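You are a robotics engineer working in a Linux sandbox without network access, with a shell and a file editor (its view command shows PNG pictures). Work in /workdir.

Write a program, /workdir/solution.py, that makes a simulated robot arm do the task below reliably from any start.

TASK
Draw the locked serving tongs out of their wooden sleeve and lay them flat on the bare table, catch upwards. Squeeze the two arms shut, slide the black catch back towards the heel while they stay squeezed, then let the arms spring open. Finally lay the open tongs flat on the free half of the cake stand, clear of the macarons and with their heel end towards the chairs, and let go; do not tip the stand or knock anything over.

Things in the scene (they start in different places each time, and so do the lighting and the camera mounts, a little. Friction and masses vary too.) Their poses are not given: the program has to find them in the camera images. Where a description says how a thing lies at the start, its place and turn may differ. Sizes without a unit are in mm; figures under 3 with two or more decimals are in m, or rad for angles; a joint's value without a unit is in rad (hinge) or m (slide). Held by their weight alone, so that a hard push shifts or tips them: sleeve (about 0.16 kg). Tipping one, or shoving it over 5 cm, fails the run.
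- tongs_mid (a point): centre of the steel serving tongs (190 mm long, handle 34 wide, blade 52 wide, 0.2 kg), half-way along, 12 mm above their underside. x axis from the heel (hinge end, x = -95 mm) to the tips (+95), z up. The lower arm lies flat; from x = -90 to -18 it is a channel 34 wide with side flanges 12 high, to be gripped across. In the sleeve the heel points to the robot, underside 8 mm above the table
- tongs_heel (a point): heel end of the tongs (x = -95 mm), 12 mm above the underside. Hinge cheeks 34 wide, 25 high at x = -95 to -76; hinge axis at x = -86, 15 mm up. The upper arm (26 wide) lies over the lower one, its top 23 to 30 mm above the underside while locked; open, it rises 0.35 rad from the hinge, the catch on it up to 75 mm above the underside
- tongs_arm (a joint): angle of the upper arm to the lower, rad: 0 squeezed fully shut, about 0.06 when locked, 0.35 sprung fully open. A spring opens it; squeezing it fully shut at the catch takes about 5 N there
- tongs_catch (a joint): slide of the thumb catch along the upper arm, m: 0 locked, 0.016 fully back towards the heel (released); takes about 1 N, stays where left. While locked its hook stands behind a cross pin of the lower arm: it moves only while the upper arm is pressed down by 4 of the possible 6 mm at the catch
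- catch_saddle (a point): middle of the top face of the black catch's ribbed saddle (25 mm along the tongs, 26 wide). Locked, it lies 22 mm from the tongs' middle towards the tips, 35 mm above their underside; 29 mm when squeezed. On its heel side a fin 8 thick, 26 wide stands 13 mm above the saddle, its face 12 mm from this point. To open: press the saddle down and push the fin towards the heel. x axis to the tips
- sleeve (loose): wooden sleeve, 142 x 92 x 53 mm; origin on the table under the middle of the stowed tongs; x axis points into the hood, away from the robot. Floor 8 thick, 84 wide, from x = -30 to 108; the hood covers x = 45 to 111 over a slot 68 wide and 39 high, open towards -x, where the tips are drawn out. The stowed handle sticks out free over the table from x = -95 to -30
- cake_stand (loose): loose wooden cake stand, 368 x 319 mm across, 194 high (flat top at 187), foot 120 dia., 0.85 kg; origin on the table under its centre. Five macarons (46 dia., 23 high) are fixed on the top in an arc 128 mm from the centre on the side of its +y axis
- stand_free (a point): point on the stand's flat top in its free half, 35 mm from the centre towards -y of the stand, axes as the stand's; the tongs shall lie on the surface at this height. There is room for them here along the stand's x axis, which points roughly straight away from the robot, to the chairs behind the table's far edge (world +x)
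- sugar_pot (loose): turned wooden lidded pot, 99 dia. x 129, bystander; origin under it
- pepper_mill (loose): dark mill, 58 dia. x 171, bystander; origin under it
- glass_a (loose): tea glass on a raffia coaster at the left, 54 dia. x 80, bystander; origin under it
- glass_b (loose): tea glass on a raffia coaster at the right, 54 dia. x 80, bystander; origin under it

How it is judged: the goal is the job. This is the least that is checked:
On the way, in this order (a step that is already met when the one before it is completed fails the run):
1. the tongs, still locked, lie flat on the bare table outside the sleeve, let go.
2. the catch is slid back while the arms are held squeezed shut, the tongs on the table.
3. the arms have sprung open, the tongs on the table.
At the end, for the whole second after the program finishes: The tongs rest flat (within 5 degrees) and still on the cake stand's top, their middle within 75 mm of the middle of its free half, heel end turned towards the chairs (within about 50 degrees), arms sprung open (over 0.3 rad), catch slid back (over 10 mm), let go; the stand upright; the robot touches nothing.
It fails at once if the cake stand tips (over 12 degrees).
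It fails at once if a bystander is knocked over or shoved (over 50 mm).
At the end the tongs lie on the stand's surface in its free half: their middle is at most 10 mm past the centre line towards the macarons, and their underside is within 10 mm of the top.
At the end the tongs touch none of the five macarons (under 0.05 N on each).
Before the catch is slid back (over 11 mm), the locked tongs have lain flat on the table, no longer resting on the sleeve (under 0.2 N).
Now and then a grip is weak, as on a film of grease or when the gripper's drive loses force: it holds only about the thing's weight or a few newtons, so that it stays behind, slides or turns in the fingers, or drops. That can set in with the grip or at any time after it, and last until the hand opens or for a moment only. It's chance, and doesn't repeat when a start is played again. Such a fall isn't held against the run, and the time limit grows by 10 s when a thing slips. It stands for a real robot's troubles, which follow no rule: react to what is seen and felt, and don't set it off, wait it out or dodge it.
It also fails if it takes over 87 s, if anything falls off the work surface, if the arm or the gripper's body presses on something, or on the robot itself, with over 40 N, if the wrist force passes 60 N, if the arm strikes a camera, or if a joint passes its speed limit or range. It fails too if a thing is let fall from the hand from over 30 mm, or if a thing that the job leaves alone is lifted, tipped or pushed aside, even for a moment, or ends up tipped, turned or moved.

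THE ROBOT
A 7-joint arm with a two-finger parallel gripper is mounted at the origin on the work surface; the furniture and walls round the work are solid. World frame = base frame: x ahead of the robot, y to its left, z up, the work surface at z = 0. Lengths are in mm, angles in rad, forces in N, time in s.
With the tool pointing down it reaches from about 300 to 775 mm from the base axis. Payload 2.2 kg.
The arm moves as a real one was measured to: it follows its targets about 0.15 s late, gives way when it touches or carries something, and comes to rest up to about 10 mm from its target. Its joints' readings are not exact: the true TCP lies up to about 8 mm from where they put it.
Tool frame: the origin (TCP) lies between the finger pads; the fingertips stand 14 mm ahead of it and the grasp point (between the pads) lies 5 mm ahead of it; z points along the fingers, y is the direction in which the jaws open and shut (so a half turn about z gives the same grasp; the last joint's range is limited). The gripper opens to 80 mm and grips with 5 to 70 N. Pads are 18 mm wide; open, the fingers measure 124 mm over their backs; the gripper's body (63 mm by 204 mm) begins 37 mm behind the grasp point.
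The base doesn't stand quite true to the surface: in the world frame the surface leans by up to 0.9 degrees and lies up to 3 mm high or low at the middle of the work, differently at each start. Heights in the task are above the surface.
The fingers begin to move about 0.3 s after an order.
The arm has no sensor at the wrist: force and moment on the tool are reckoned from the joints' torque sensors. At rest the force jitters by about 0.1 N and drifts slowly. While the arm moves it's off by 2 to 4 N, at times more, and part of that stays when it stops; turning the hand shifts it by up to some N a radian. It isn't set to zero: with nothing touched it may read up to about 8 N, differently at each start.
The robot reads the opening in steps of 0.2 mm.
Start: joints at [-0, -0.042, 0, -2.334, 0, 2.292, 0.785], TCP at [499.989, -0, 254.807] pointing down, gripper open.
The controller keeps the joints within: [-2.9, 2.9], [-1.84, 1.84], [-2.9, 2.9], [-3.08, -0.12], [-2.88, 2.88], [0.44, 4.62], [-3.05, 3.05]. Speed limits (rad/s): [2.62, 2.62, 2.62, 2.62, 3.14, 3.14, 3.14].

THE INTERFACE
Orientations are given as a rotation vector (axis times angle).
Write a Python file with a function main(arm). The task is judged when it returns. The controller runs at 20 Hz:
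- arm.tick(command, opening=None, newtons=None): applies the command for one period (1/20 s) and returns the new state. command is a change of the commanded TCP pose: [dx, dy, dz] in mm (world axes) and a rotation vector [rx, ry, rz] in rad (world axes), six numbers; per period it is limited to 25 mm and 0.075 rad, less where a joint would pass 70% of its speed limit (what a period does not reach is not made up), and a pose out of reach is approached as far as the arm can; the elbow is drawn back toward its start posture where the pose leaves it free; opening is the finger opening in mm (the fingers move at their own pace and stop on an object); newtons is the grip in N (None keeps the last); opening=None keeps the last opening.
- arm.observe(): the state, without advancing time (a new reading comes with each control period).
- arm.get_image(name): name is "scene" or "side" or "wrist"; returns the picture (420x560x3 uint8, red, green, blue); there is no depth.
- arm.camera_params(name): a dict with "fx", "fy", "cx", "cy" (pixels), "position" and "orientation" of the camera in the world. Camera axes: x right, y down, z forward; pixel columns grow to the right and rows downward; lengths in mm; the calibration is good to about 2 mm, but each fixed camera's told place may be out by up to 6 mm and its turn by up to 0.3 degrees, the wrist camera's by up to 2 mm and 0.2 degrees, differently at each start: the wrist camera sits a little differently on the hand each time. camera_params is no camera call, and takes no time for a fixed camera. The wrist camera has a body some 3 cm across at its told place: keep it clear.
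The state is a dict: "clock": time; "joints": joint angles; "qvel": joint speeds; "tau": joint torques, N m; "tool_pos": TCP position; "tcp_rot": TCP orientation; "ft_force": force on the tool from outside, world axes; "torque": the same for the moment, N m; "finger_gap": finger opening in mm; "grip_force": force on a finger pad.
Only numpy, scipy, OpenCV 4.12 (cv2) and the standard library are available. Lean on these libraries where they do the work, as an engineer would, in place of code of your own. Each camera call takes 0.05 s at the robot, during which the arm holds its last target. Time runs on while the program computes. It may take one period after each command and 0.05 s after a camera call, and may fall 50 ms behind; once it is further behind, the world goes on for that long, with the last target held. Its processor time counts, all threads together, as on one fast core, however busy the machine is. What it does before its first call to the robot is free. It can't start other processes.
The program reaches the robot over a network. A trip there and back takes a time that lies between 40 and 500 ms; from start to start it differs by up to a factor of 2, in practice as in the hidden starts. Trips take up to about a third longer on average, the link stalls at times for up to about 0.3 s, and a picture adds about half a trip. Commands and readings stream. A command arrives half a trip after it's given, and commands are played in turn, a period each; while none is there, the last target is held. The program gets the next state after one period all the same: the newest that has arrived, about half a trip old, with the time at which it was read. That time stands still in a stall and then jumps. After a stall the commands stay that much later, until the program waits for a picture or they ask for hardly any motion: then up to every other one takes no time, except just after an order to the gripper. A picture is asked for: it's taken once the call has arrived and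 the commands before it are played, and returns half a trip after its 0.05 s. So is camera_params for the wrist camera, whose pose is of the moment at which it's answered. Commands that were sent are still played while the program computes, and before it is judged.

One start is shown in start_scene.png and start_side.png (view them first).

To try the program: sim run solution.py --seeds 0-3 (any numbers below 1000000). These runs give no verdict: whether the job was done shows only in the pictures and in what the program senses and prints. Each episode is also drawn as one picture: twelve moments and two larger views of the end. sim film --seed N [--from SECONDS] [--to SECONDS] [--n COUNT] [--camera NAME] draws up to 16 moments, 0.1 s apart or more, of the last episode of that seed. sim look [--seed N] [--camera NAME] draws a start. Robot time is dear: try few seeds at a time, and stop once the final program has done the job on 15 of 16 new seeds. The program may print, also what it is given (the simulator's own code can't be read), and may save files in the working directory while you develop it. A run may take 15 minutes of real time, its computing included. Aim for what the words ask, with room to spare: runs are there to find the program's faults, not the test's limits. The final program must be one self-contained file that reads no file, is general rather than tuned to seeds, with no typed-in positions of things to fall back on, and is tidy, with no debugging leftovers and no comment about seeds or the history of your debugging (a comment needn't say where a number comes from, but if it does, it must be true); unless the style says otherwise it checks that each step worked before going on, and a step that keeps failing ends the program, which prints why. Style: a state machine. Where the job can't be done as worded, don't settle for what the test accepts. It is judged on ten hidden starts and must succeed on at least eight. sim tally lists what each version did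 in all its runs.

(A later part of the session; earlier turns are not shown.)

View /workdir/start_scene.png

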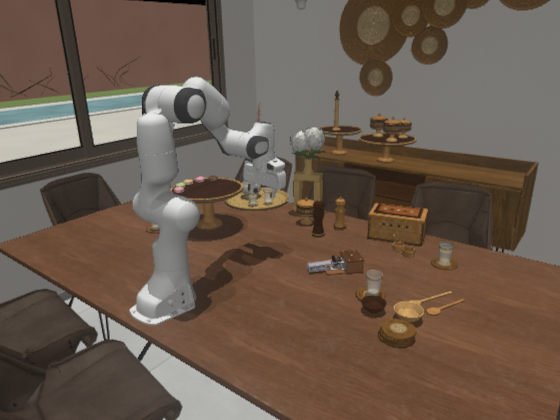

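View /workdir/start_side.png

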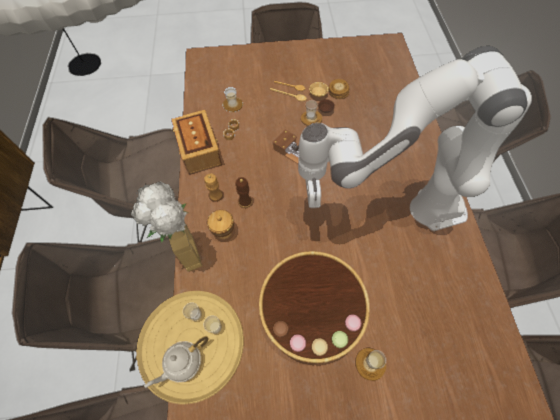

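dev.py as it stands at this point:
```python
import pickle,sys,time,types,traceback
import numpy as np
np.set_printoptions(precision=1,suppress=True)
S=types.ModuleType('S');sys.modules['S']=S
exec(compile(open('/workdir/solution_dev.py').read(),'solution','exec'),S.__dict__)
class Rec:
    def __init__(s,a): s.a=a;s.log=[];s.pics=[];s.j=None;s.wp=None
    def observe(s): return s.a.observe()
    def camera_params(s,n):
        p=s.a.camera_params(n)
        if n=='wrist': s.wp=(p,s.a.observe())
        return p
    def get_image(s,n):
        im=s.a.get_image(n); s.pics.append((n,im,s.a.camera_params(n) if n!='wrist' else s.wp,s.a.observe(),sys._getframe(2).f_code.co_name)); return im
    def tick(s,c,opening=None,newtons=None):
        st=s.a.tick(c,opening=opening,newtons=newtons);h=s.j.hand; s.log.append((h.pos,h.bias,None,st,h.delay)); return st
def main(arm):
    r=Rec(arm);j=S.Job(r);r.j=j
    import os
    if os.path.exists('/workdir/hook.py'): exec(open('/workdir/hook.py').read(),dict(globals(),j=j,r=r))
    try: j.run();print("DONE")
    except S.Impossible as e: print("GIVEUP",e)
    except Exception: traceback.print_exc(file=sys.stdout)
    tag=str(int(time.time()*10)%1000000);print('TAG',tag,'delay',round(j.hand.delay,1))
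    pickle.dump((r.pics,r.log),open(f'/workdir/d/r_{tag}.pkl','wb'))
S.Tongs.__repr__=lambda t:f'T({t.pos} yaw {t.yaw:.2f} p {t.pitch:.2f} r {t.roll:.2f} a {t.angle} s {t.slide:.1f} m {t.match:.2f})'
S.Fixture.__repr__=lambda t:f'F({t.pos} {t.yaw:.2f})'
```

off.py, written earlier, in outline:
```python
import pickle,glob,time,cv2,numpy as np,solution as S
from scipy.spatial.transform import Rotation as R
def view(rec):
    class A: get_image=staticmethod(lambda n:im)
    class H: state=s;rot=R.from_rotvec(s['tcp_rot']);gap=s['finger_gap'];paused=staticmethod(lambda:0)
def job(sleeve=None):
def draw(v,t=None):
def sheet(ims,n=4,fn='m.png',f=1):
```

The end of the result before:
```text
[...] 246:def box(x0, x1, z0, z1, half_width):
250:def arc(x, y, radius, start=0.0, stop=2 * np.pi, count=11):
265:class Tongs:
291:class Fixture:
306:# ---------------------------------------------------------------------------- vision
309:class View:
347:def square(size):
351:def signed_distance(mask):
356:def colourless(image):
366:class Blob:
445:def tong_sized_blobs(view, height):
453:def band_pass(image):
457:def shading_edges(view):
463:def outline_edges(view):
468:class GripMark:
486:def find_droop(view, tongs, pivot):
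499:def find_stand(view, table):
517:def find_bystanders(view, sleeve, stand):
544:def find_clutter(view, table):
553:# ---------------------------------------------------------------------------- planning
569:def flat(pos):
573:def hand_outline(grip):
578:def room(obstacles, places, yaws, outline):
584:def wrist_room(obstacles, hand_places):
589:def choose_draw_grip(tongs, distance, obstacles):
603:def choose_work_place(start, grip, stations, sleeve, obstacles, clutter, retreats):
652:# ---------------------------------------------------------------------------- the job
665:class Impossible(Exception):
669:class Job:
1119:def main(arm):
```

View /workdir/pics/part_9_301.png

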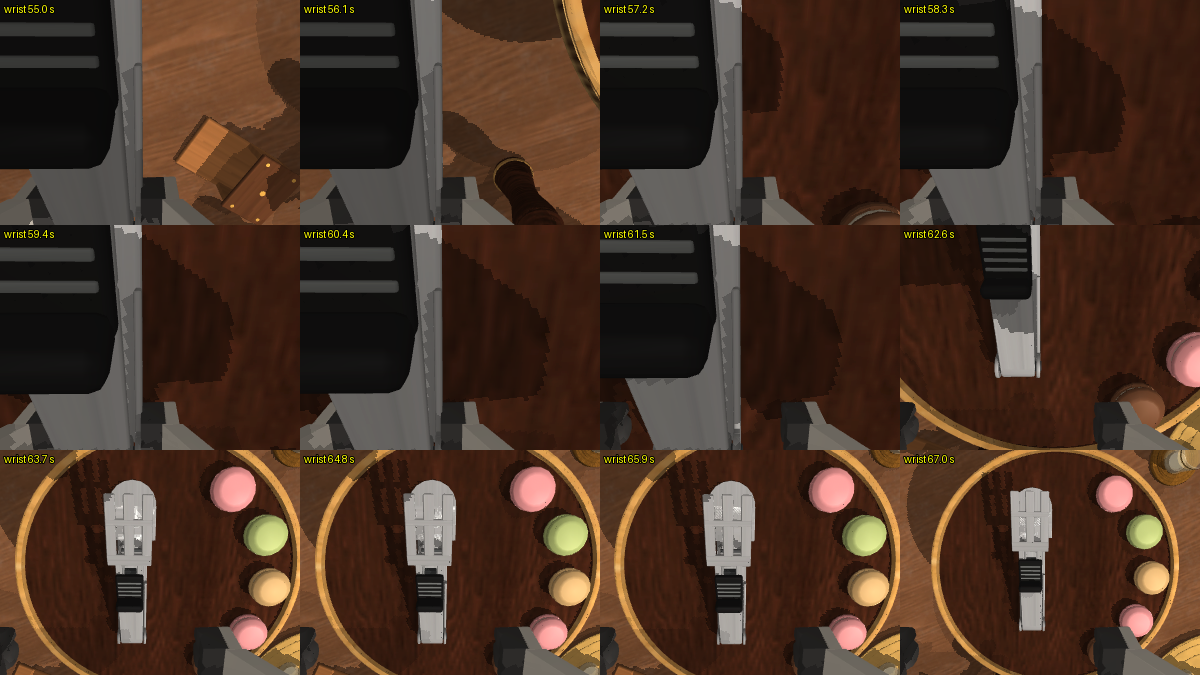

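```bash
cd /workdir; sim run dev.py --seeds 301-301 | tail -22; cat > t6.py <<'E'
from off import *
import os
fs=sorted(glob.glob('d/r_[0-9]*'),key=os.path.getmtime);ims=[]
for f in fs[-5:]:
    p,_=load(f[4:-4]);r=[r for r in p if r[4]=='look_closely' and r[3]['tool_pos'][2]>330][0];v=view(r);b=S.tong_sized_blobs(v,187)
    ims+=[v.image[...,::-1],np.dstack([S.colourless(v.image)*100,b[0].mask*150,b[0].catch*255]) if b else cv2.cvtColor(S.colourless(v.image)*255,8)]
print(v.image[250,190:300:5].T)
sheet(ims,4,f=.85)
E
python3 t6.py
```

View /workdir/m.png

```text
       mark 0.97 [ 1 -2]
     14.0 s  lay_on_table
       plan 0 152 138
       goal T([ 460.  -235.    -2.9] yaw 2.80 p 0.00 r 0.00 a 0.06 s 0.0 m 0.00)
       mark 0.95 [ 1 -3]
       T([ 458.8 -239.4   -0.7] yaw 2.85 p 0.00 r 0.00 a 0.06 s 0.6 m 0.89) moved [-0.8 -4.8 -0.1]
     23.7 s  unlock
       T([ 471.3 -242.8   -1.8] yaw 2.87 p 0.00 r 0.00 a 0.35 s 17.5 m 0.85) moved [ 6.2 -5.2 -1. ]
     34.6 s  pick_up
       grasped [ 0.9 -0.4  0.2] 33.499 64.92376666981727
       mark 0.97 [ 0 -4]
     41.1 s  lay_on_stand
       mark 0.97 [ 0 -3]
       mark 0.98 [ 0 -3]
             lay_on_stand failed: the tongs are not seen lying flat where they should
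     53.0 s  inspect
             inspect failed: the tongs are not seen lying flat where they should
     54.4 s  search
    GIVEUP the tongs are nowhere to be seen lying flat
    TAG 248743 delay 10.2
seed 301 drawn, picture: /workdir/pics/film_58_301.png
1 run
[[ 72  49  52  55  61  61  53 129 134 133 131 131 128 128 125 124  86 115 116 100 100  94]
 [ 42  32  35  37  42  43  43 132 138 136 135 134 131 130 127 125  81 111  94  75  73  69]
 [ 28  22  29  31  33  36  40 129 136 135 134 133 129 128 124 123  79 109  87  67  64  60]]
```

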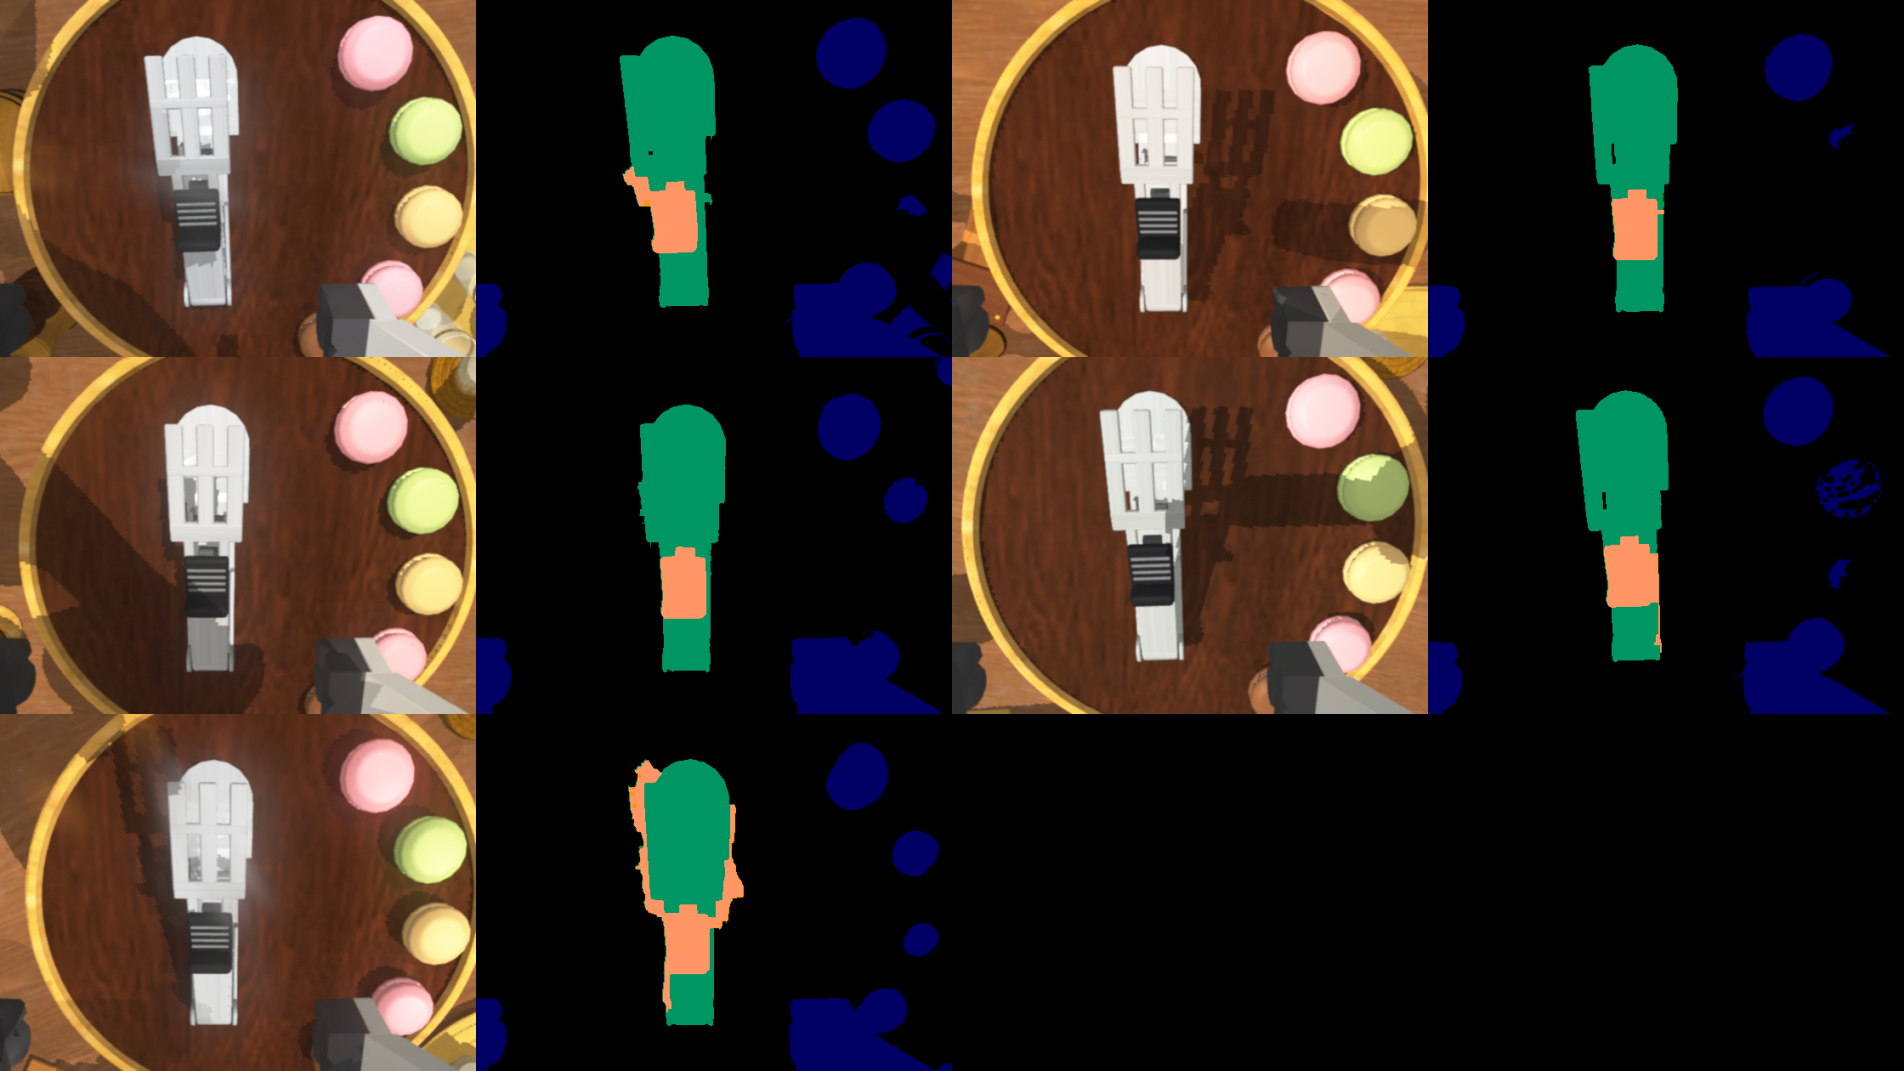

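```bash
cd /workdir && ls && cat solution_dev.py
```

```bash
cd /workdir && cat off.py t6.py dev.py; ls d
```

```text
an1.py
an2.py
an3.py
an4.py
an5.py
an6.py
an7.py
an8.py
d
dev.py
faults.json
inject.py
m.png
m2.png
motion.py
off.py
pics
plot.py
probe1.py
probe2.py
probe3.py
probe4.py
probe5.py
solution.py
solution_dev.py
start_scene.png
start_side.png
t1.py
t2.py
t3.py
t4.py
t5.py
t6.py
vision.py
"""Draw the tongs from their sleeve, unlock them on the table, lay them on the cake stand.

Lengths are in mm, angles in rad, forces in N. The hand's position is that of the
point between its fingertips. The tongs' frame has its origin under their middle,
x towards the tips and z up.
"""
from collections import Counter, deque, namedtuple
from dataclasses import dataclass, field, replace

import cv2
import numpy as np
from scipy import ndimage, optimize
from scipy.spatial.transform import Rotation

UP = np.array([0.0, 0.0, 1.0])


def heading(yaw):
    return np.array([np.cos(yaw), np.sin(yaw), 0.0])


def wrap(angle):
    return (angle + np.pi) % (2 * np.pi) - np.pi


def attitude(yaw, pitch=0.0, roll=0.0):
    """Rotation whose x axis points along yaw and is raised by pitch."""
    return Rotation.from_euler("ZYX", [yaw, -pitch, roll])


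class StepFailed(Exception):
    """A step did not have the effect it should."""


class Slipped(StepFailed):
    """The tongs have moved in the fingers or left them."""


# ---------------------------------------------------------------------------- motion

PERIOD = 0.05
FINGERTIP = np.array([0.0, 0.0, 14.0])
FREE, LEVEL, OFF = np.ones(3), np.array([1.0, 1.0, 0.0]), np.zeros(3)  # axes that are servoed
# The arm's links (length, offset, sign of the twist), and a stiffness and friction model.
LINKS = ((0, 333, 0), (0, 0, -1), (0, 316, 1), (82.5, 0, 1), (-82.5, 384, -1), (0, 0, 1), (88, 0, 1))
JOINT_STIFFNESS = np.diag([40.0, 30.0, 50.0, 25.0, 35.0, 25.0, 10.0])
TOOL_STIFFNESS = np.diag([750e-6] * 3 + [15.0] * 3)
JOINT_FRICTION = np.array([0.25, 0.9, 0.1, 0.4, 0.55, 0.95, 0.28])


def jacobian(joints, point):
    frame, axes, levers = np.eye(4), [], []
    for (length, offset, twist), angle in zip(LINKS, joints):
        c, s, flat = np.cos(angle), np.sin(angle), 1 - abs(twist)
        frame = frame @ [[c, -s, 0, length], [s * flat, c * flat, -twist, -twist * offset],
                         [s * twist, c * twist, flat, flat * offset], [0, 0, 0, 1]]
        axes.append(frame[:3, 2])
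        levers.append(point - frame[:3, 3])
    return np.hstack([np.cross(axes, levers), axes]).T


def middle_yaw(x, y):
    """The hand's yaw at that place when the last joint is in the middle of its range."""
    return np.arctan2(y, x) + np.pi / 4


def hand_yaw(yaw, place):
    """The equivalent of yaw that keeps the last joint within its range at that place."""
    middle = middle_yaw(*place[:2])
    return middle + np.clip(wrap(yaw - middle), -2.9, 2.9)


Moment = namedtuple("Moment", "pos rot bias servo")


class Hand:
    """Moves the downward pointing hand along a reference (pos, yaw, pitch).

    Friction stops the arm short of its targets. The targets therefore lead the
    reference by the modelled dead band, and by a bias that is learnt from comparing
    each reading with the reference of one delay earlier.
    """

    def __init__(self, arm):
        self.arm = arm
        self.state = arm.observe()
        self.fresh = True
        self.sent_pos, self.sent_rot = np.array(self.state["tool_pos"], float), self.rot
        nose = self.rot.apply([1, 0, 0])
        self.pos, self.yaw, self.pitch = self.tip, np.arctan2(nose[1], nose[0]), 0.0
        self.bias, self.sense = np.zeros(6), np.zeros(7)
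        self.stride = np.zeros(5)
        self.delay = 8.0
        self.past = deque([Moment(self.pos, self.rot, self.bias, OFF)] * 32, maxlen=32)
        self.forces = deque([self.state["ft_force"][2]], maxlen=8)
        self.watch = None  # called after each period; may raise

    @property
    def rot(self):
        return Rotation.from_rotvec(self.state["tcp_rot"])

    @property
    def tip(self):
        return self.state["tool_pos"] + self.rot.apply(FINGERTIP)

    @property
    def gap(self):
        return self.state["finger_gap"]

    def upward_force(self, periods=2):
        return float(np.median(list(self.forces)[-periods:]))

    def step(self, servo=FREE, opening=None, newtons=None):
        rot = attitude(self.yaw, self.pitch, np.pi)
        lead = self._friction_lead(rot)
        if self.fresh:
            self._learn_delay()
            self._learn_bias(servo)
        self.past.append(Moment(self.pos, rot, self.bias, servo))
        offset = lead + self.bias
        rot = Rotation.from_rotvec(offset[3:]) * rot
        pos = self.pos + offset[:3] - rot.apply(FINGERTIP)
        command = np.r_[pos - self.sent_pos, (rot * self.sent_rot.inv()).as_rotvec()]
        self.sent_pos, self.sent_rot = pos, rot
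        clock = self.state["clock"]
        self.state = self.arm.tick(command, opening=opening, newtons=newtons)
        self.fresh = self.state["clock"] > clock
        self.forces.append(self.state["ft_force"][2])
        if self.watch:
            self.watch()

    def _friction_lead(self, rot):
        jac = jacobian(self.state["joints"], self.tip)
        last = self.past[-1]
        travel = np.linalg.pinv(jac) @ np.r_[self.pos - last.pos, (rot * last.rot.inv()).as_rotvec()]
        self.sense = np.clip(self.sense + travel / 0.001, -1, 1)
        stiffness = JOINT_STIFFNESS + jac.T @ TOOL_STIFFNESS @ jac
        return jac @ np.linalg.solve(stiffness, JOINT_FRICTION * self.sense)

    def _learn_delay(self):
        path = np.array([moment.pos for moment in self.past])[::-1]
        age = 4 + np.linalg.norm(path[4:22] - self.tip, axis=1).argmin()
        if np.linalg.norm(path[age + 1] - path[age - 1]) > 10:
            self.delay += 0.15 * (age + 1 - self.delay)

    def _learn_bias(self, servo):
        age = round(self.delay)
        pos, rot, bias, servo_then = self.past[-age]
        servo = servo * servo_then
        early, late = self.past[-age - 5], self.past[-age + 3]
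        shift = self._correction(bias[:3] - self.bias[:3] + pos - self.tip, late.pos - early.pos, 0.3, 45.0)
        turn = self._correction(bias[3:] - self.bias[3:] + (rot * self.rot.inv()).as_rotvec(),
                                (late.rot * early.rot.inv()).as_rotvec(), 0.002, 0.05)
        limit = np.repeat([12.0, 0.04], 3)
        self.bias = np.clip(self.bias + 0.2 * np.r_[shift * servo, turn * servo.max()], -limit, limit)

    @staticmethod
    def _correction(error, travel, still, fast):
        """The part of an error that a wrongly estimated delay cannot explain."""
        size = np.linalg.norm(travel)
        if size > fast:
            return np.zeros(3)
        return error - travel * (travel @ error) / size ** 2 if size > still else error

    def paused(self):
        """Accounts for a camera call, during which the arm has held its target."""
        self.state = self.arm.observe()
        self.past.extend([self.past[-1]] * 6)

    def wait(self, periods, servo=FREE):
        for _ in range(round(periods)):
            self.step(servo)

    def wait_for(self, condition, seconds, servo=FREE):
        for _ in range(round(seconds / PERIOD)):
            if condition():
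                return True
            self.step(servo)
        return condition()

    def move(self, pos, yaw=None, pitch=None, speed=200.0, servo=OFF):
        start = np.r_[self.pos, self.yaw, self.pitch]
        change = np.r_[pos, self.yaw if yaw is None else yaw, self.pitch if pitch is None else pitch] - start
        distance, angle = np.linalg.norm(change[:3]), np.linalg.norm(change[3:])
        seconds = max(distance / speed, np.sqrt(distance / 160), angle / 0.75, np.sqrt(angle), 0.15)
        # A height bias belongs to one place and load, so a long move lets it fade.
        fading = self.bias * [0, 0, distance > 70, 0, 0, 0]
        times = np.linspace(0, 1, int(seconds / PERIOD) + 2)
        for share in np.diff(times ** 3 * (10 - 15 * times + 6 * times ** 2)):
            self.bias = self.bias - fading * share
            self._advance(change * share, servo)
        self.stride = np.zeros(5)

    def _advance(self, stride, servo):
        self.stride = stride
        self.pos, self.yaw, self.pitch = self.pos + stride[:3], self.yaw + stride[3], self.pitch + stride[4]
        self.step(servo)

    def brake(self):
        """Ends an interrupted move softly."""
        for share in (0.75, 0.65, 0.5, 0.0):
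            self._advance(self.stride * share, OFF)

    def at_rest(self):
        return np.abs(self.state["qvel"]).max() < 0.03

    def come_to_rest(self):
        self.wait(self.delay - 4, OFF)
        self.wait_for(self.at_rest, 0.6, OFF)

    def feel_down(self, lowest, speed, newtons):
        """Sinks until the upward force has risen by newtons (True) or to lowest (False)."""
        free = self.upward_force(5)
        waited = 0
        while waited < self.delay + 2:
            if self.pos[2] <= lowest:
                waited += 1
            elif self.fresh:
                self.pos = self.pos - UP * min(speed * PERIOD, self.pos[2] - lowest + 1e-6)
            self.step(LEVEL if self.upward_force() - free < 2.5 else OFF)
            if self.upward_force() - free > newtons:
                return True
        return False

    def hold_height(self, above=0.0):
        """After a touch, takes back what was ordered since, which takes the load off."""
        ordered = self.past[-round(self.delay) - 2].pos[2]
        self.bias = self.bias + np.r_[0, 0, np.clip(ordered - self.tip[2], -4, 2), 0, 0, 0]
        self.pos = np.r_[self.pos[:2], self.tip[2] + above]


# ---------------------------------------------------------------------------- shapes

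LOCKED, OPEN = 0.06, 0.35
CATCH_TRAVEL = 16.0
HINGE = np.array([-86.0, 0.0, 15.0])
SQUEEZED_SADDLE = np.array([22.8, 0.0, 29.0])
SLEEVE_FLOOR = 8.0
STAND_RADIUS, RIM_WIDTH, STAND_TOP = 169.0, 12.0, 187.0


def prism(profile, half_width):
    return np.array([(x, y, z) for x, z in profile for y in (-half_width, half_width)], float)


def box(x0, x1, z0, z1, half_width):
    return prism([(x0, z0), (x0, z1), (x1, z0), (x1, z1)], half_width)


def arc(x, y, radius, start=0.0, stop=2 * np.pi, count=11):
    return [(x + radius * np.cos(a), y + radius * np.sin(a)) for a in np.linspace(start, stop, count)]


# Convex pieces of the tongs when squeezed shut with the catch forward.
LOWER_ARM = [box(-90, -18, 0, 12, 17), box(-18, 30, 0, 3.5, 17),
             prism(arc(-86, 15, 10.3) + [(-90, 0), (-78, 0)], 17),
             np.array([(x, y, z) for x, y in [(29.5, -26), (29.5, 26)] + arc(69, 0, 26, -np.pi / 2, np.pi / 2)
                       for z in (0, 3)])]
UPPER_ARM = [box(-88, 30, 18, 24, 13), prism([(28, 18), (28, 24), (34, 24), (90.6, 11.5), (90.6, 8.5)], 20)]
CATCH = [box(1.2, 34.7, 24.5, 29, 13), prism([(1.2, 25), (9.2, 25)] + arc(5.2, 38.9, 4, 0, np.pi, 5), 12.4)]
HOOD = box(44, 112, 8, 53, 47)  # in the sleeve's frame


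@dataclass
class Tongs:
    pos: np.ndarray
    yaw: float
    pitch: float = 0.0
    roll: float = 0.0
    angle: float = LOCKED
    slide: float = 0.0
    match: float = 0.0  # how well they fitted the picture, 0 to 1

    def place(self, points):
        return attitude(self.yaw, self.pitch, self.roll).apply(points) + self.pos

    def on_upper_arm(self, points):
        return attitude(0, self.angle).apply(points - HINGE) + HINGE

    def saddle(self):
        return self.on_upper_arm(SQUEEZED_SADDLE - [self.slide, 0, 0])

    def pieces(self):
        """The convex pieces in the world, those of the catch last."""
        upper = UPPER_ARM + [piece - [self.slide, 0, 0] for piece in CATCH]
        points = self.place(np.vstack(LOWER_ARM + [self.on_upper_arm(np.vstack(upper))]))
        return np.split(points, np.cumsum([len(piece) for piece in LOWER_ARM + upper])[:-1])


@dataclass
class Fixture:
    """The sleeve or the stand: origin on the table, turned by yaw."""
    pos: np.ndarray
    yaw: float

    def place(self, points):
        return attitude(self.yaw).apply(points) + self.pos

    def local(self, points):
        return attitude(self.yaw).inv().apply(points - self.pos)


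Obstacle = namedtuple("Obstacle", "place radius height")  # upright and round; place is x + iy


# ---------------------------------------------------------------------------- vision

@dataclass
class View:
    """A picture with the camera that took it."""
    image: np.ndarray
    params: dict
    position: np.ndarray
    rotation: Rotation
    fingers: list = field(default_factory=list)

    def __post_init__(self):
        self.focal = np.array([self.params["fx"], self.params["fy"]])
        self.centre = np.array([self.params["cx"], self.params["cy"]])
        self.axes = self.rotation.as_matrix()

    def project(self, points):
        local = (points - self.position) @ self.axes
        return local[..., :2] / np.maximum(local[..., 2:], 5.0) * self.focal + self.centre

    def on_plane(self, pixels, height):
        rays = np.c_[(pixels - self.centre) / self.focal, np.ones(len(pixels))] @ self.axes.T
        return self.position + rays * ((height - self.position[2]) / rays[:, 2:])

    def silhouette(self, pieces):
        mask = np.zeros(self.image.shape[:2], np.uint8)
        for piece in pieces:
            hull = cv2.convexHull(np.round(self.project(piece) * 16).astype(np.int32))
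            cv2.fillConvexPoly(mask, hull, 1, shift=4)
        return mask

    def plan(self, height, image=None):
        """The picture, or an image made from it, resampled on the plan grid at that height."""
        pixels = self.project(np.dstack([PLAN_XY, np.full(PLAN_XY.shape[:2], height)]))
        return cv2.remap(self.image if image is None else image, pixels.astype(np.float32), None, cv2.INTER_LINEAR)


PLAN_CELL, PLAN_CORNER = 5.0, np.array([100.0, -700.0])
PLAN_XY = PLAN_CORNER + PLAN_CELL * np.moveaxis(np.indices((180, 280)), 0, -1)


def square(size):
    return np.ones((size, size), np.uint8)


def signed_distance(mask):
    inside, outside = (cv2.distanceTransform(m, cv2.DIST_L2, 5) for m in (mask, 1 - mask))
    return np.where(mask > 0, 0.5 - inside, outside - 0.5)


def colourless(image):
    """Mask of what is steel, grey or black rather than wood."""
    red, blue = image[..., 0].astype(np.float32), image[..., 2].astype(np.float32)
    warmth = red - blue
    share = warmth / (red + blue + 10)
    core = (share < np.clip(0.55 * np.percentile(share[::4, ::4], 70), 0.14, 0.21)).astype(np.uint8)
    edge = (cv2.dilate(core, square(5)) > 0) & (warmth < 0.5 * cv2.dilate(warmth, square(5))) & (share < 0.3)
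    return ((cv2.erode(core, square(5)) > 0) | edge | ((core > 0) & (warmth < 12))).astype(np.uint8)


class Blob:
    """A colourless region that may be the tongs, and its dark part that would be the catch."""

    def __init__(self, view, mask):
        self.view = view
        green = view.image[..., 1]
        dark = ((mask > 0) & (green < 0.55 * np.percentile(green[mask > 0], 50))).astype(np.uint8)
< truncated lines 407-865 >
...hand.tip - rot.apply(self.in_hand()), yaw=yaw, pitch=pitch)

    def grasp(self, grip):
        """Takes that grip on the tongs and starts watching it."""
        hand, tongs = self.hand, self.tongs
        target = tongs.place([grip.along, 0, grip.height])
        if not self.on_stand(tongs) and room(self.obstacles, flat(tongs.pos), tongs.yaw, hand_outline(grip)) < -14:
            raise Impossible("the hand cannot get at the tongs without knocking something")
        self.located = False
        hand.step(OFF, opening=grip.width + (16 if grip.turn else 30))
        if grip.turn:
            self.go_to(np.r_[target[:2], max(hand.pos[2], self.clear_height(target, 130) - 40)], tongs.yaw + grip.turn)
        self.go_to(target + UP * 75, tongs.yaw + grip.turn)
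        hand.move(target + UP * 14, speed=55, servo=LEVEL)
        if grip.turn:
            hand.wait(hand.delay, LEVEL)
        if hand.feel_down(target[2], 22, 6.0):
            hand.hold_height(1.5)
            if hand.pos[2] > target[2] + 8:
                raise StepFailed("the fingers met something on their way down")
        hand.wait_for(lambda: np.abs(hand.pos - hand.tip).max() < 1.5, 1.5)
        self.grip = grip._replace(height=grip.height + hand.tip[2] - target[2])
        self.close()
        print("   grasped", hand.tip - target, hand.gap, hand.state["grip_force"])  #DEV
        hand.watch = self.feel_grip
        self.feel_grip()
        self.mark = GripMark(self.wrist_view(), self.held_tongs(), by_catch=bool(grip.turn))

    def close(self):
        hand = self.hand
        hand.step(OFF, opening=0, newtons=GRIP_FORCE)
        hand.wait_for(lambda: hand.state["grip_force"] > 0.7 * GRIP_FORCE or hand.gap < self.grip.width / 2, 1.8, OFF)
        hand.wait(2, OFF)

    def feel_grip(self):
        if abs(self.hand.gap - self.grip.width) > 3:
            raise Slipped(f"the fingers stand {self.hand.gap:.0f} mm apart instead of {self.grip.width:.0f}")
        if self.hand.state["grip_force"] < 0.65 * GRIP_FORCE:
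            raise Slipped(f"the grip's force is only {self.hand.state['grip_force']:.0f} N")

    def check_grip(self):
        if self.mark.has_moved(self.wrist_view()):
            raise Slipped("the tongs have shifted in the fingers")

    def carry_to(self, goal, above, pitch=0.0, speed=180.0, servo=OFF):
        self.go_to(goal.place(self.in_hand()) + UP * above, goal.yaw + self.grip.turn, pitch, speed, servo)

    def set_down(self, goal, doubt, speed):
        """Lowers the tongs, heel slightly first, on a surface whose height is known to within doubt."""
        hand = self.hand
        self.carry_to(goal, doubt + 3, pitch=0.015 * np.cos(self.grip.turn), speed=40, servo=FREE)
        hand.wait(hand.delay)
        if not hand.feel_down(goal.pos[2] + self.grip.height - doubt - 10, speed, 3.5):
            raise StepFailed("no surface was felt under the tongs")
        hand.hold_height()
        self.let_go()

    def let_go(self):
        hand = self.hand
        clear, opening = self.grip.width + 18, 34 if self.grip.turn else 80
        self.tongs = replace(self.held_tongs(), pitch=0.0)
        hand.watch = self.grip = None
        hand.step(OFF, opening=opening)
        if not hand.wait_for(lambda: hand.gap > clear, 2.5, OFF):
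            raise Impossible("the fingers do not open")

    def slide_catch(self, back, free):
        """Drags the catch towards the heel, keeping the upward force well above free."""
        hand = self.hand
        start, ordered = hand.tip, 0.0
        while (hand.tip - start) @ back < CATCH_TRAVEL + 1 and ordered < 34:
            stride = 0.9 if ordered < 21 else 0.25
            ordered += stride
            hand.pos = hand.pos + back * stride - UP * 0.2 * (hand.upward_force() - free < 10)
            hand.step(OFF)
        hand.wait(5, OFF)

    def let_arm_rise(self, back):
        """Follows the saddle's arc, so that the fingertips do not rub the catch forward again."""
        hand = self.hand
        start = np.r_[hand.pos[:2], hand.tip[2] - 3]
        hand.move(start)
        for angle in np.linspace(0, OPEN + 0.13, 26):
            hand.pos = start + UP * 100 * np.sin(angle) + back * (80 * (1 - np.cos(angle)) + 14 * np.sin(angle))
            hand.step(OFF)

    def see_droop(self):
        """How far the held tongs point below the horizontal."""
        tongs = self.held_tongs()
        droop = find_droop(self.wrist_view(), tongs, self.in_hand() + UP * 6) - tongs.pitch
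        height = (self.hand.tip[2] - self.table) / (95 - self.grip.along)
        return min(droop, np.arcsin(max(height, 0)) + 0.1) if height < 0.85 else droop

    def bring_over_table(self, droop):
        """Takes hanging tongs to a free lane of the table and leans them back; returns their new droop."""
        hand = self.hand
        start = self.grip.along + (95 - self.grip.along) * (1 - np.cos(min(droop, STEEP)))
        lane, _ = self.work_place([HEEL_GRIP.along, start + 60 * (droop > STEEP)])
        pitch = np.clip(hand.pitch + droop - STEEP + 0.15, 0, 1.0)
        self.rise_to(self.table + STAND_TOP + 50)
        self.go_to(np.r_[lane.place([start, 0, 0])[:2], hand.pos[2]], lane.yaw, pitch, speed=150)
        hand.come_to_rest()
        droop = self.see_droop()
        if droop > STEEP + 0.1:
            self.regrip_standing(droop)
            droop = self.see_droop()
        if droop > STEEP + 0.1:
            raise StepFailed("the tongs still hang upright")
        return droop

    def regrip_standing(self, droop):
        """Stands freely hanging tongs on both tips and takes a new grip, with which they can be leant back."""
        hand = self.hand
        hanging = self.table + 95 - self.grip.along
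        hand.move(np.r_[hand.pos[:2], hanging + 18], pitch=max(hand.pitch - max(STANDING - droop, 0), -0.2))
        hand.come_to_rest()
        if hand.feel_down(hanging - 35, 16, 3.0):
            hand.hold_height(-4)
        hand.step(OFF, newtons=5)
        hand.move(hand.pos, pitch=-0.4)
        hand.step(OFF, opening=self.grip.width + 4)
        hand.wait_for(lambda: hand.gap > self.grip.width + 1.5, 1.2, OFF)
        self.close()
        self.feel_grip()
        hand.move(hand.pos + UP * 16)
        hand.move(hand.pos, pitch=0.4)
        hand.come_to_rest()

    def swing_down(self, surface, droop):
        """Lands the drooping tips and, with a light grip, swings the heel back and down round them."""
        hand = self.hand
        length, free = 95 - self.grip.along, hand.upward_force(5)
        hand.move(np.r_[hand.pos[:2], min(hand.pos[2], surface + length * np.sin(droop) + 8)], speed=80)
        hand.step(OFF, newtons=10)
        start, pitch = hand.pos, hand.pitch
        lean = np.arcsin(np.clip((start[2] - surface) / length, 0.08, np.sin(STEEP)))
        for share in np.linspace(1, 0, 2 + int(lean * 36)):
            angle = 0.08 + share * (lean - 0.08)
            hand.pos = start - heading(hand.yaw) * length * (np.cos(angle) - np.cos(lean))
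            hand.pos[2] = surface + (start[2] - surface) * np.sin(angle) / np.sin(lean)
            hand.pitch = pitch * share
            hand.step(OFF)
            if hand.upward_force() - free > 16:
                hand.step(OFF, newtons=GRIP_FORCE)
                raise StepFailed("the tongs do not swing down")
        hand.wait(hand.delay - 2, OFF)

    # ------------------------------------------------------------------------ states

    def survey(self):
        """From high up, finds the stand, the bare table and the tongs in their sleeve."""
        self.hand.move(SURVEY_POSES[self.failures.total() % len(SURVEY_POSES)], 0.0, 0.3)
        side, view = self.side_view(), self.wrist_view()
        self.stand, self.clutter = find_stand(side, self.table), find_clutter(side, self.table)
        self.tongs = rough = self.best_fit(view, self.table + SLEEVE_FLOOR, (LOCKED,))
        print("  ", self.stand, rough)  #DEV
        if rough.match < 0.7 * GOOD_MATCH:
            raise StepFailed("the tongs are not to be seen")
        bystanders = find_bystanders(view, Fixture(rough.pos * LEVEL, rough.yaw), self.stand)
        self.obstacles = [Obstacle(flat(self.stand.pos), STAND_RADIUS + 7, STAND_TOP + 25)] + bystanders
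        self.look_closely()
        # The far view's error at the tongs is its error at their neighbours too.
        self.obstacles[1:] = [thing._replace(place=thing.place + flat(self.tongs.pos - rough.pos))
                              for thing in bystanders]
        self.sleeve = Fixture(self.tongs.pos - UP * SLEEVE_FLOOR, self.tongs.yaw)
        self.table = self.stand.pos[2] = self.sleeve.pos[2]
        return self.draw_out

    def draw_out(self):
        """Grips the tongs, takes their weight off the sleeve and pulls the tips out of the hood."""
        hand = self.hand
        distance = max(self.sleeve.local(self.tongs.place([95, 0, 0]))[0] - HOOD[:, 0].min() + 24, 0)
        self.grasp(choose_draw_grip(self.tongs, distance, self.obstacles))
        hand.move(hand.pos + UP * 6)
        hand.move(hand.pos - heading(self.sleeve.yaw) * distance - UP, speed=45, servo=FREE)
        hand.come_to_rest()
        self.check_grip()
        return self.lay_on_table

    def lay_on_table(self):
        """Carries the locked tongs low to a free place, turning them most of the way round."""
        hand = self.hand
        goal, retreat = self.work_place([HEEL_GRIP.along, SQUEEZED_SADDLE[0]], (0, 50, 100))
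        print("   goal", goal)  #DEV
        hand.move(np.r_[(hand.pos - heading(self.sleeve.yaw) * retreat)[:2], self.table + 28 + self.grip.height])
        self.carry_to(goal, 28)
        self.check_grip()
        self.set_down(goal, 7, 11)
        self.look_closely()
        if self.on_sleeve(self.tongs):
            raise StepFailed("the tongs still rest on the sleeve")
        return self.next_task()

    def unlock(self):
        """Squeezes the arms with the fingertips on the saddle, slides it back and lets them rise."""
        hand, tongs = self.hand, self.tongs
        self.located = False
        hand.step(OFF, opening=0, newtons=40)
        saddle = tongs.saddle() + [4, 0, 0]
        self.go_to(tongs.place(saddle) + UP * 30, tongs.yaw, speed=110)
        hand.come_to_rest()
        closer = self.best_fit(self.wrist_view(), tongs.pos[2], (), tongs)
        if closer.match > GOOD_MATCH and np.linalg.norm(closer.pos - tongs.pos) < 10:
            tongs = closer
        hand.move(tongs.place(saddle) + UP * 14, speed=20, servo=LEVEL)
        hand.wait_for(lambda: np.abs(hand.pos - hand.tip)[:2].max() < 1.5 and hand.gap < 3, 1.2, LEVEL)
        free = hand.upward_force(5)
        squeezed = tongs.pos[2] + SQUEEZED_SADDLE[2]
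        if not hand.feel_down(squeezed - 25, 15, 9.0):
            raise StepFailed("the catch was not felt")
        hand.wait(4, OFF)
        if tongs.angle == LOCKED and abs(hand.tip[2] - squeezed) > 6:
            raise StepFailed("the fingertips did not land on the saddle")
        if tongs.angle == LOCKED:
            self.felt = hand.tip - UP * SQUEEZED_SADDLE[2]
        back = -heading(tongs.yaw)
        self.slide_catch(back, free)
        self.let_arm_rise(back)
        self.tongs = replace(tongs, pos=tongs.pos + 6 * back, angle=OPEN, slide=CATCH_TRAVEL)
        self.look_closely()
        if self.tongs.angle != OPEN or self.tongs.slide < SLID_BACK:
            raise StepFailed("the tongs are not open with their catch back")
        return self.pick_up

    def pick_up(self):
        """Grips the open tongs at the heel and tests the grip with a short lift."""
        self.grasp(HEEL_GRIP)
        self.hand.move(self.hand.pos + UP * 22)
        self.hand.come_to_rest()
        self.check_grip()
        return self.lay_on_stand

    def lay_on_stand(self):
        """Lifts the tongs over the rim, sets them on the free half and checks how they lie."""
        hand = self.hand
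        goal = self.serving_pose()
        lack = 25 - room(self.obstacles[:1], flat(self.tongs.pos), self.tongs.yaw, TONGS_OUTLINE)
        if lack > 0 and not self.on_stand(self.tongs):
            hand.move(hand.pos + lack * (self.tongs.pos - self.stand.pos) * LEVEL / self.from_stand(self.tongs.pos))
        hand.move(np.r_[hand.pos[:2], goal.pos[2] + 45], pitch=0.0)
        self.check_grip()
        self.carry_to(goal, 42)
        self.check_grip()
        self.set_down(goal, 17, 10)
        self.look_closely()
        if self.on_stand(self.tongs) and self.serving_fault():
            raise StepFailed(self.serving_fault())
        return self.next_task()

    def put_back(self):
        """After a slip, lays down whatever is still in the fingers."""
        hand = self.hand
        hand.come_to_rest()
        high = hand.pos[2] - self.grip.height > self.table + 70
        if hand.gap < self.grip.width / 3:
            self.let_go()
            self.tongs.pos[2] = self.table
            return self.search if high else self.inspect
        surface = self.table
        if not self.grip.turn:
            droop = self.see_droop()
            if high and self.from_stand(hand.pos) < STAND_RADIUS - 20 and droop < 0.6:
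                surface += STAND_TOP
                self.carry_to(self.serving_pose(), hand.pos[2] - surface - self.grip.height)
            elif high:
                droop = self.bring_over_table(droop)
            self.swing_down(surface, droop)
        if hand.feel_down(surface + self.grip.height - 10, 12, 4.0):
            hand.hold_height()
        self.let_go()
        return self.inspect

    def inspect(self):
        """After a mishap, sees how the tongs lie and takes up the job from there."""
        self.look_closely()
        return self.next_task()

    def search(self):
        """Looks for the tongs round where they were last known, and then more widely."""
        hand = self.hand
        hand.step(OFF, opening=80)
        self.rise_to(max(self.clear_height(hand.pos, 200) + 60, self.table + 200))
        last = self.tongs.pos[:2]
        for place in (last, (last + self.stand.pos[:2]) / 2, *[pose[:2] for pose in SURVEY_POSES]):
            place = np.multiply(place, np.clip(np.hypot(*place), 380, 600) / np.hypot(*place))
            self.go_to(np.r_[place, 410.0], hand.yaw, 0.15)
            hand.come_to_rest()
            view = self.wrist_view()
            found = max((self.best_fit(view, self.table + height, (LOCKED, OPEN)) for height in (0, STAND_TOP)),
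                        key=lambda tongs: tongs.match)
            if found.match > GOOD_MATCH:
                self.tongs = found
                return self.inspect
        raise Impossible("the tongs are nowhere to be seen lying flat")


def main(arm):
    job = Job(arm)
    try:
        job.run()
        x, y, _ = job.stand.local(job.tongs.pos)
        print(f"Done: the open tongs lie at ({x:.0f}, {y:.0f}) mm on the stand, catch {job.tongs.slide:.0f} mm back.")
    except Impossible as reason:
        print(f"Giving up: {reason}.")
```

```text
import pickle,glob,time,cv2,numpy as np,solution as S
from scipy.spatial.transform import Rotation as R
np.set_printoptions(precision=1,suppress=True,linewidth=200)
def view(rec):
    n,im,p,s=rec[:4]
    if n!='wrist': return S.View(im,p,np.array(p['position']),R.from_rotvec(p['orientation']))
    p,s0=p if isinstance(p,tuple) else (p,s)
    r0=R.from_rotvec(s0['tcp_rot']).inv()
    class A: get_image=staticmethod(lambda n:im)
    class H: state=s;rot=R.from_rotvec(s['tcp_rot']);gap=s['finger_gap'];paused=staticmethod(lambda:0)
    j=S.Job.__new__(S.Job);j.arm=A;j.hand=H;j.wrist=p;j.mount_pos=r0.apply(p['position']-s0['tool_pos']);j.mount_rot=r0*R.from_rotvec(p['orientation'])
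    return j.wrist_view()
def job(sleeve=None):
    j=S.Job.__new__(S.Job);j.sleeve=sleeve;j.table=0;return j
def draw(v,t=None):
    im=v.image[...,::-1].copy()
    for ps,c in [(v.fingers,(255,0,0))]+([(t.pieces(),(0,0,255)),(t.pieces()[-2:],(0,255,0))] if t else []):
        cv2.drawContours(im,cv2.findContours(v.silhouette(ps),1,1)[0],-1,c)
    return im
def sheet(ims,n=4,fn='m.png',f=1):
    ims=[cv2.resize(i,(int(560*f),int(420*f)),interpolation=cv2.INTER_AREA) for i in ims];ims+=[ims[0]*0]*(-len(ims)%n)
    cv2.imwrite(fn,np.vstack([np.hstack(ims[i:i+n]) for i in range(0,len(ims),n)]))
def load(tag): 
    p,l=pickle.load(open(f'd/r_{tag}.pkl','rb'))
    return p,[(a,b,s['tool_pos']+R.from_rotvec(s['tcp_rot']).apply([0,0,14]),s,d) for a,b,_,s,d in l]
S.Tongs.__repr__=lambda t:f'T({t.pos} yaw {t.yaw:.2f} p {t.pitch:.2f} r {t.roll:.2f} a {t.angle} s {t.slide:.1f} m {t.match:.2f})'
from off import *
import os
fs=sorted(glob.glob('d/r_[0-9]*'),key=os.path.getmtime);ims=[]
for f in fs[-5:]:
    p,_=load(f[4:-4]);r=[r for r in p if r[4]=='look_closely' and r[3]['tool_pos'][2]>330][0];v=view(r);b=S.tong_sized_blobs(v,187)
    ims+=[v.image[...,::-1],np.dstack([S.colourless(v.image)*100,b[0].mask*150,b[0].catch*255]) if b else cv2.cvtColor(S.colourless(v.image)*255,8)]
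print(v.image[250,190:300:5].T)
sheet(ims,4,f=.85)
import pickle,sys,time,types,traceback
import numpy as np
np.set_printoptions(precision=1,suppress=True)
S=types.ModuleType('S');sys.modules['S']=S
exec(compile(open('/workdir/solution_dev.py').read(),'solution','exec'),S.__dict__)
class Rec:
    def __init__(s,a): s.a=a;s.log=[];s.pics=[];s.j=None;s.wp=None
    def observe(s): return s.a.observe()
    def camera_params(s,n):
        p=s.a.camera_params(n)
        if n=='wrist': s.wp=(p,s.a.observe())
        return p
    def get_image(s,n):
        im=s.a.get_image(n); s.pics.append((n,im,s.a.camera_params(n) if n!='wrist' else s.wp,s.a.observe(),sys._getframe(2).f_code.co_name)); return im
    def tick(s,c,opening=None,newtons=None):
        st=s.a.tick(c,opening=opening,newtons=newtons);h=s.j.hand; s.log.append((h.pos,h.bias,None,st,h.delay)); return st
def main(arm):
    r=Rec(arm);j=S.Job(r);r.j=j
    import os
    if os.path.exists('/workdir/hook.py'): exec(open('/workdir/hook.py').read(),dict(globals(),j=j,r=r))
    try: j.run();print("DONE")
    except S.Impossible as e: print("GIVEUP",e)
    except Exception: traceback.print_exc(file=sys.stdout)
    tag=str(int(time.time()*10)%1000000);print('TAG',tag,'delay',round(j.hand.delay,1))
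    pickle.dump((r.pics,r.log),open(f'/workdir/d/r_{tag}.pkl','wb'))
S.Tongs.__repr__=lambda t:f'T({t.pos} yaw {t.yaw:.2f} p {t.pitch:.2f} r {t.roll:.2f} a {t.angle} s {t.slide:.1f} m {t.match:.2f})'
S.Fixture.__repr__=lambda t:f'F({t.pos} {t.yaw:.2f})'
o106.txt
o203.txt
o223.txt
o229.txt
p1_209538.pkl
p2.pkl
p3.pkl
p4_1799221610.pkl
r_220507.pkl
r_220933.pkl
r_224366.pkl
r_224370.pkl
r_224587.pkl
r_224595.pkl
r_224875.pkl
r_226987.pkl
r_227106.pkl
r_227594.pkl
r_229854.pkl
r_233255.pkl
r_233276.pkl
r_234698.pkl
r_234803.pkl
r_244846.pkl
r_244852.pkl
r_244867.pkl
r_244974.pkl
r_248743.pkl
r_s448_376.pkl
r_s476_235.pkl
r_s477_357.pkl
r_s523_298.pkl
r_s531_233.pkl
r_s543_102.pkl
r_s545_382.pkl
r_s638_246.pkl
r_s644_248.pkl
r_s648_163.pkl
r_s662_265.pkl
r_s683_119.pkl
scene_106.png
scene_200.png
scene_201.png
scene_202.png
scene_203.png
scene_204.png
scene_205.png
scene_206.png
scene_207.png
scene_208.png
scene_209.png
scene_210.png
scene_211.png
scene_212.png
scene_213.png
scene_214.png
scene_215.png
scene_216.png
scene_217.png
scene_218.png
scene_219.png
scene_220.png
scene_221.png
scene_222.png
scene_223.png
scene_224.png
scene_225.png
scene_226.png
scene_227.png
scene_228.png
scene_229.png
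scene_230.png
scene_231.png
scene_232.png
scene_233.png
scene_234.png
scene_235.png
scene_236.png
scene_237.png
scene_238.png
scene_239.png
scene_240.png
scene_241.png
scene_242.png
scene_243.png
scene_244.png
scene_245.png
scene_246.png
```

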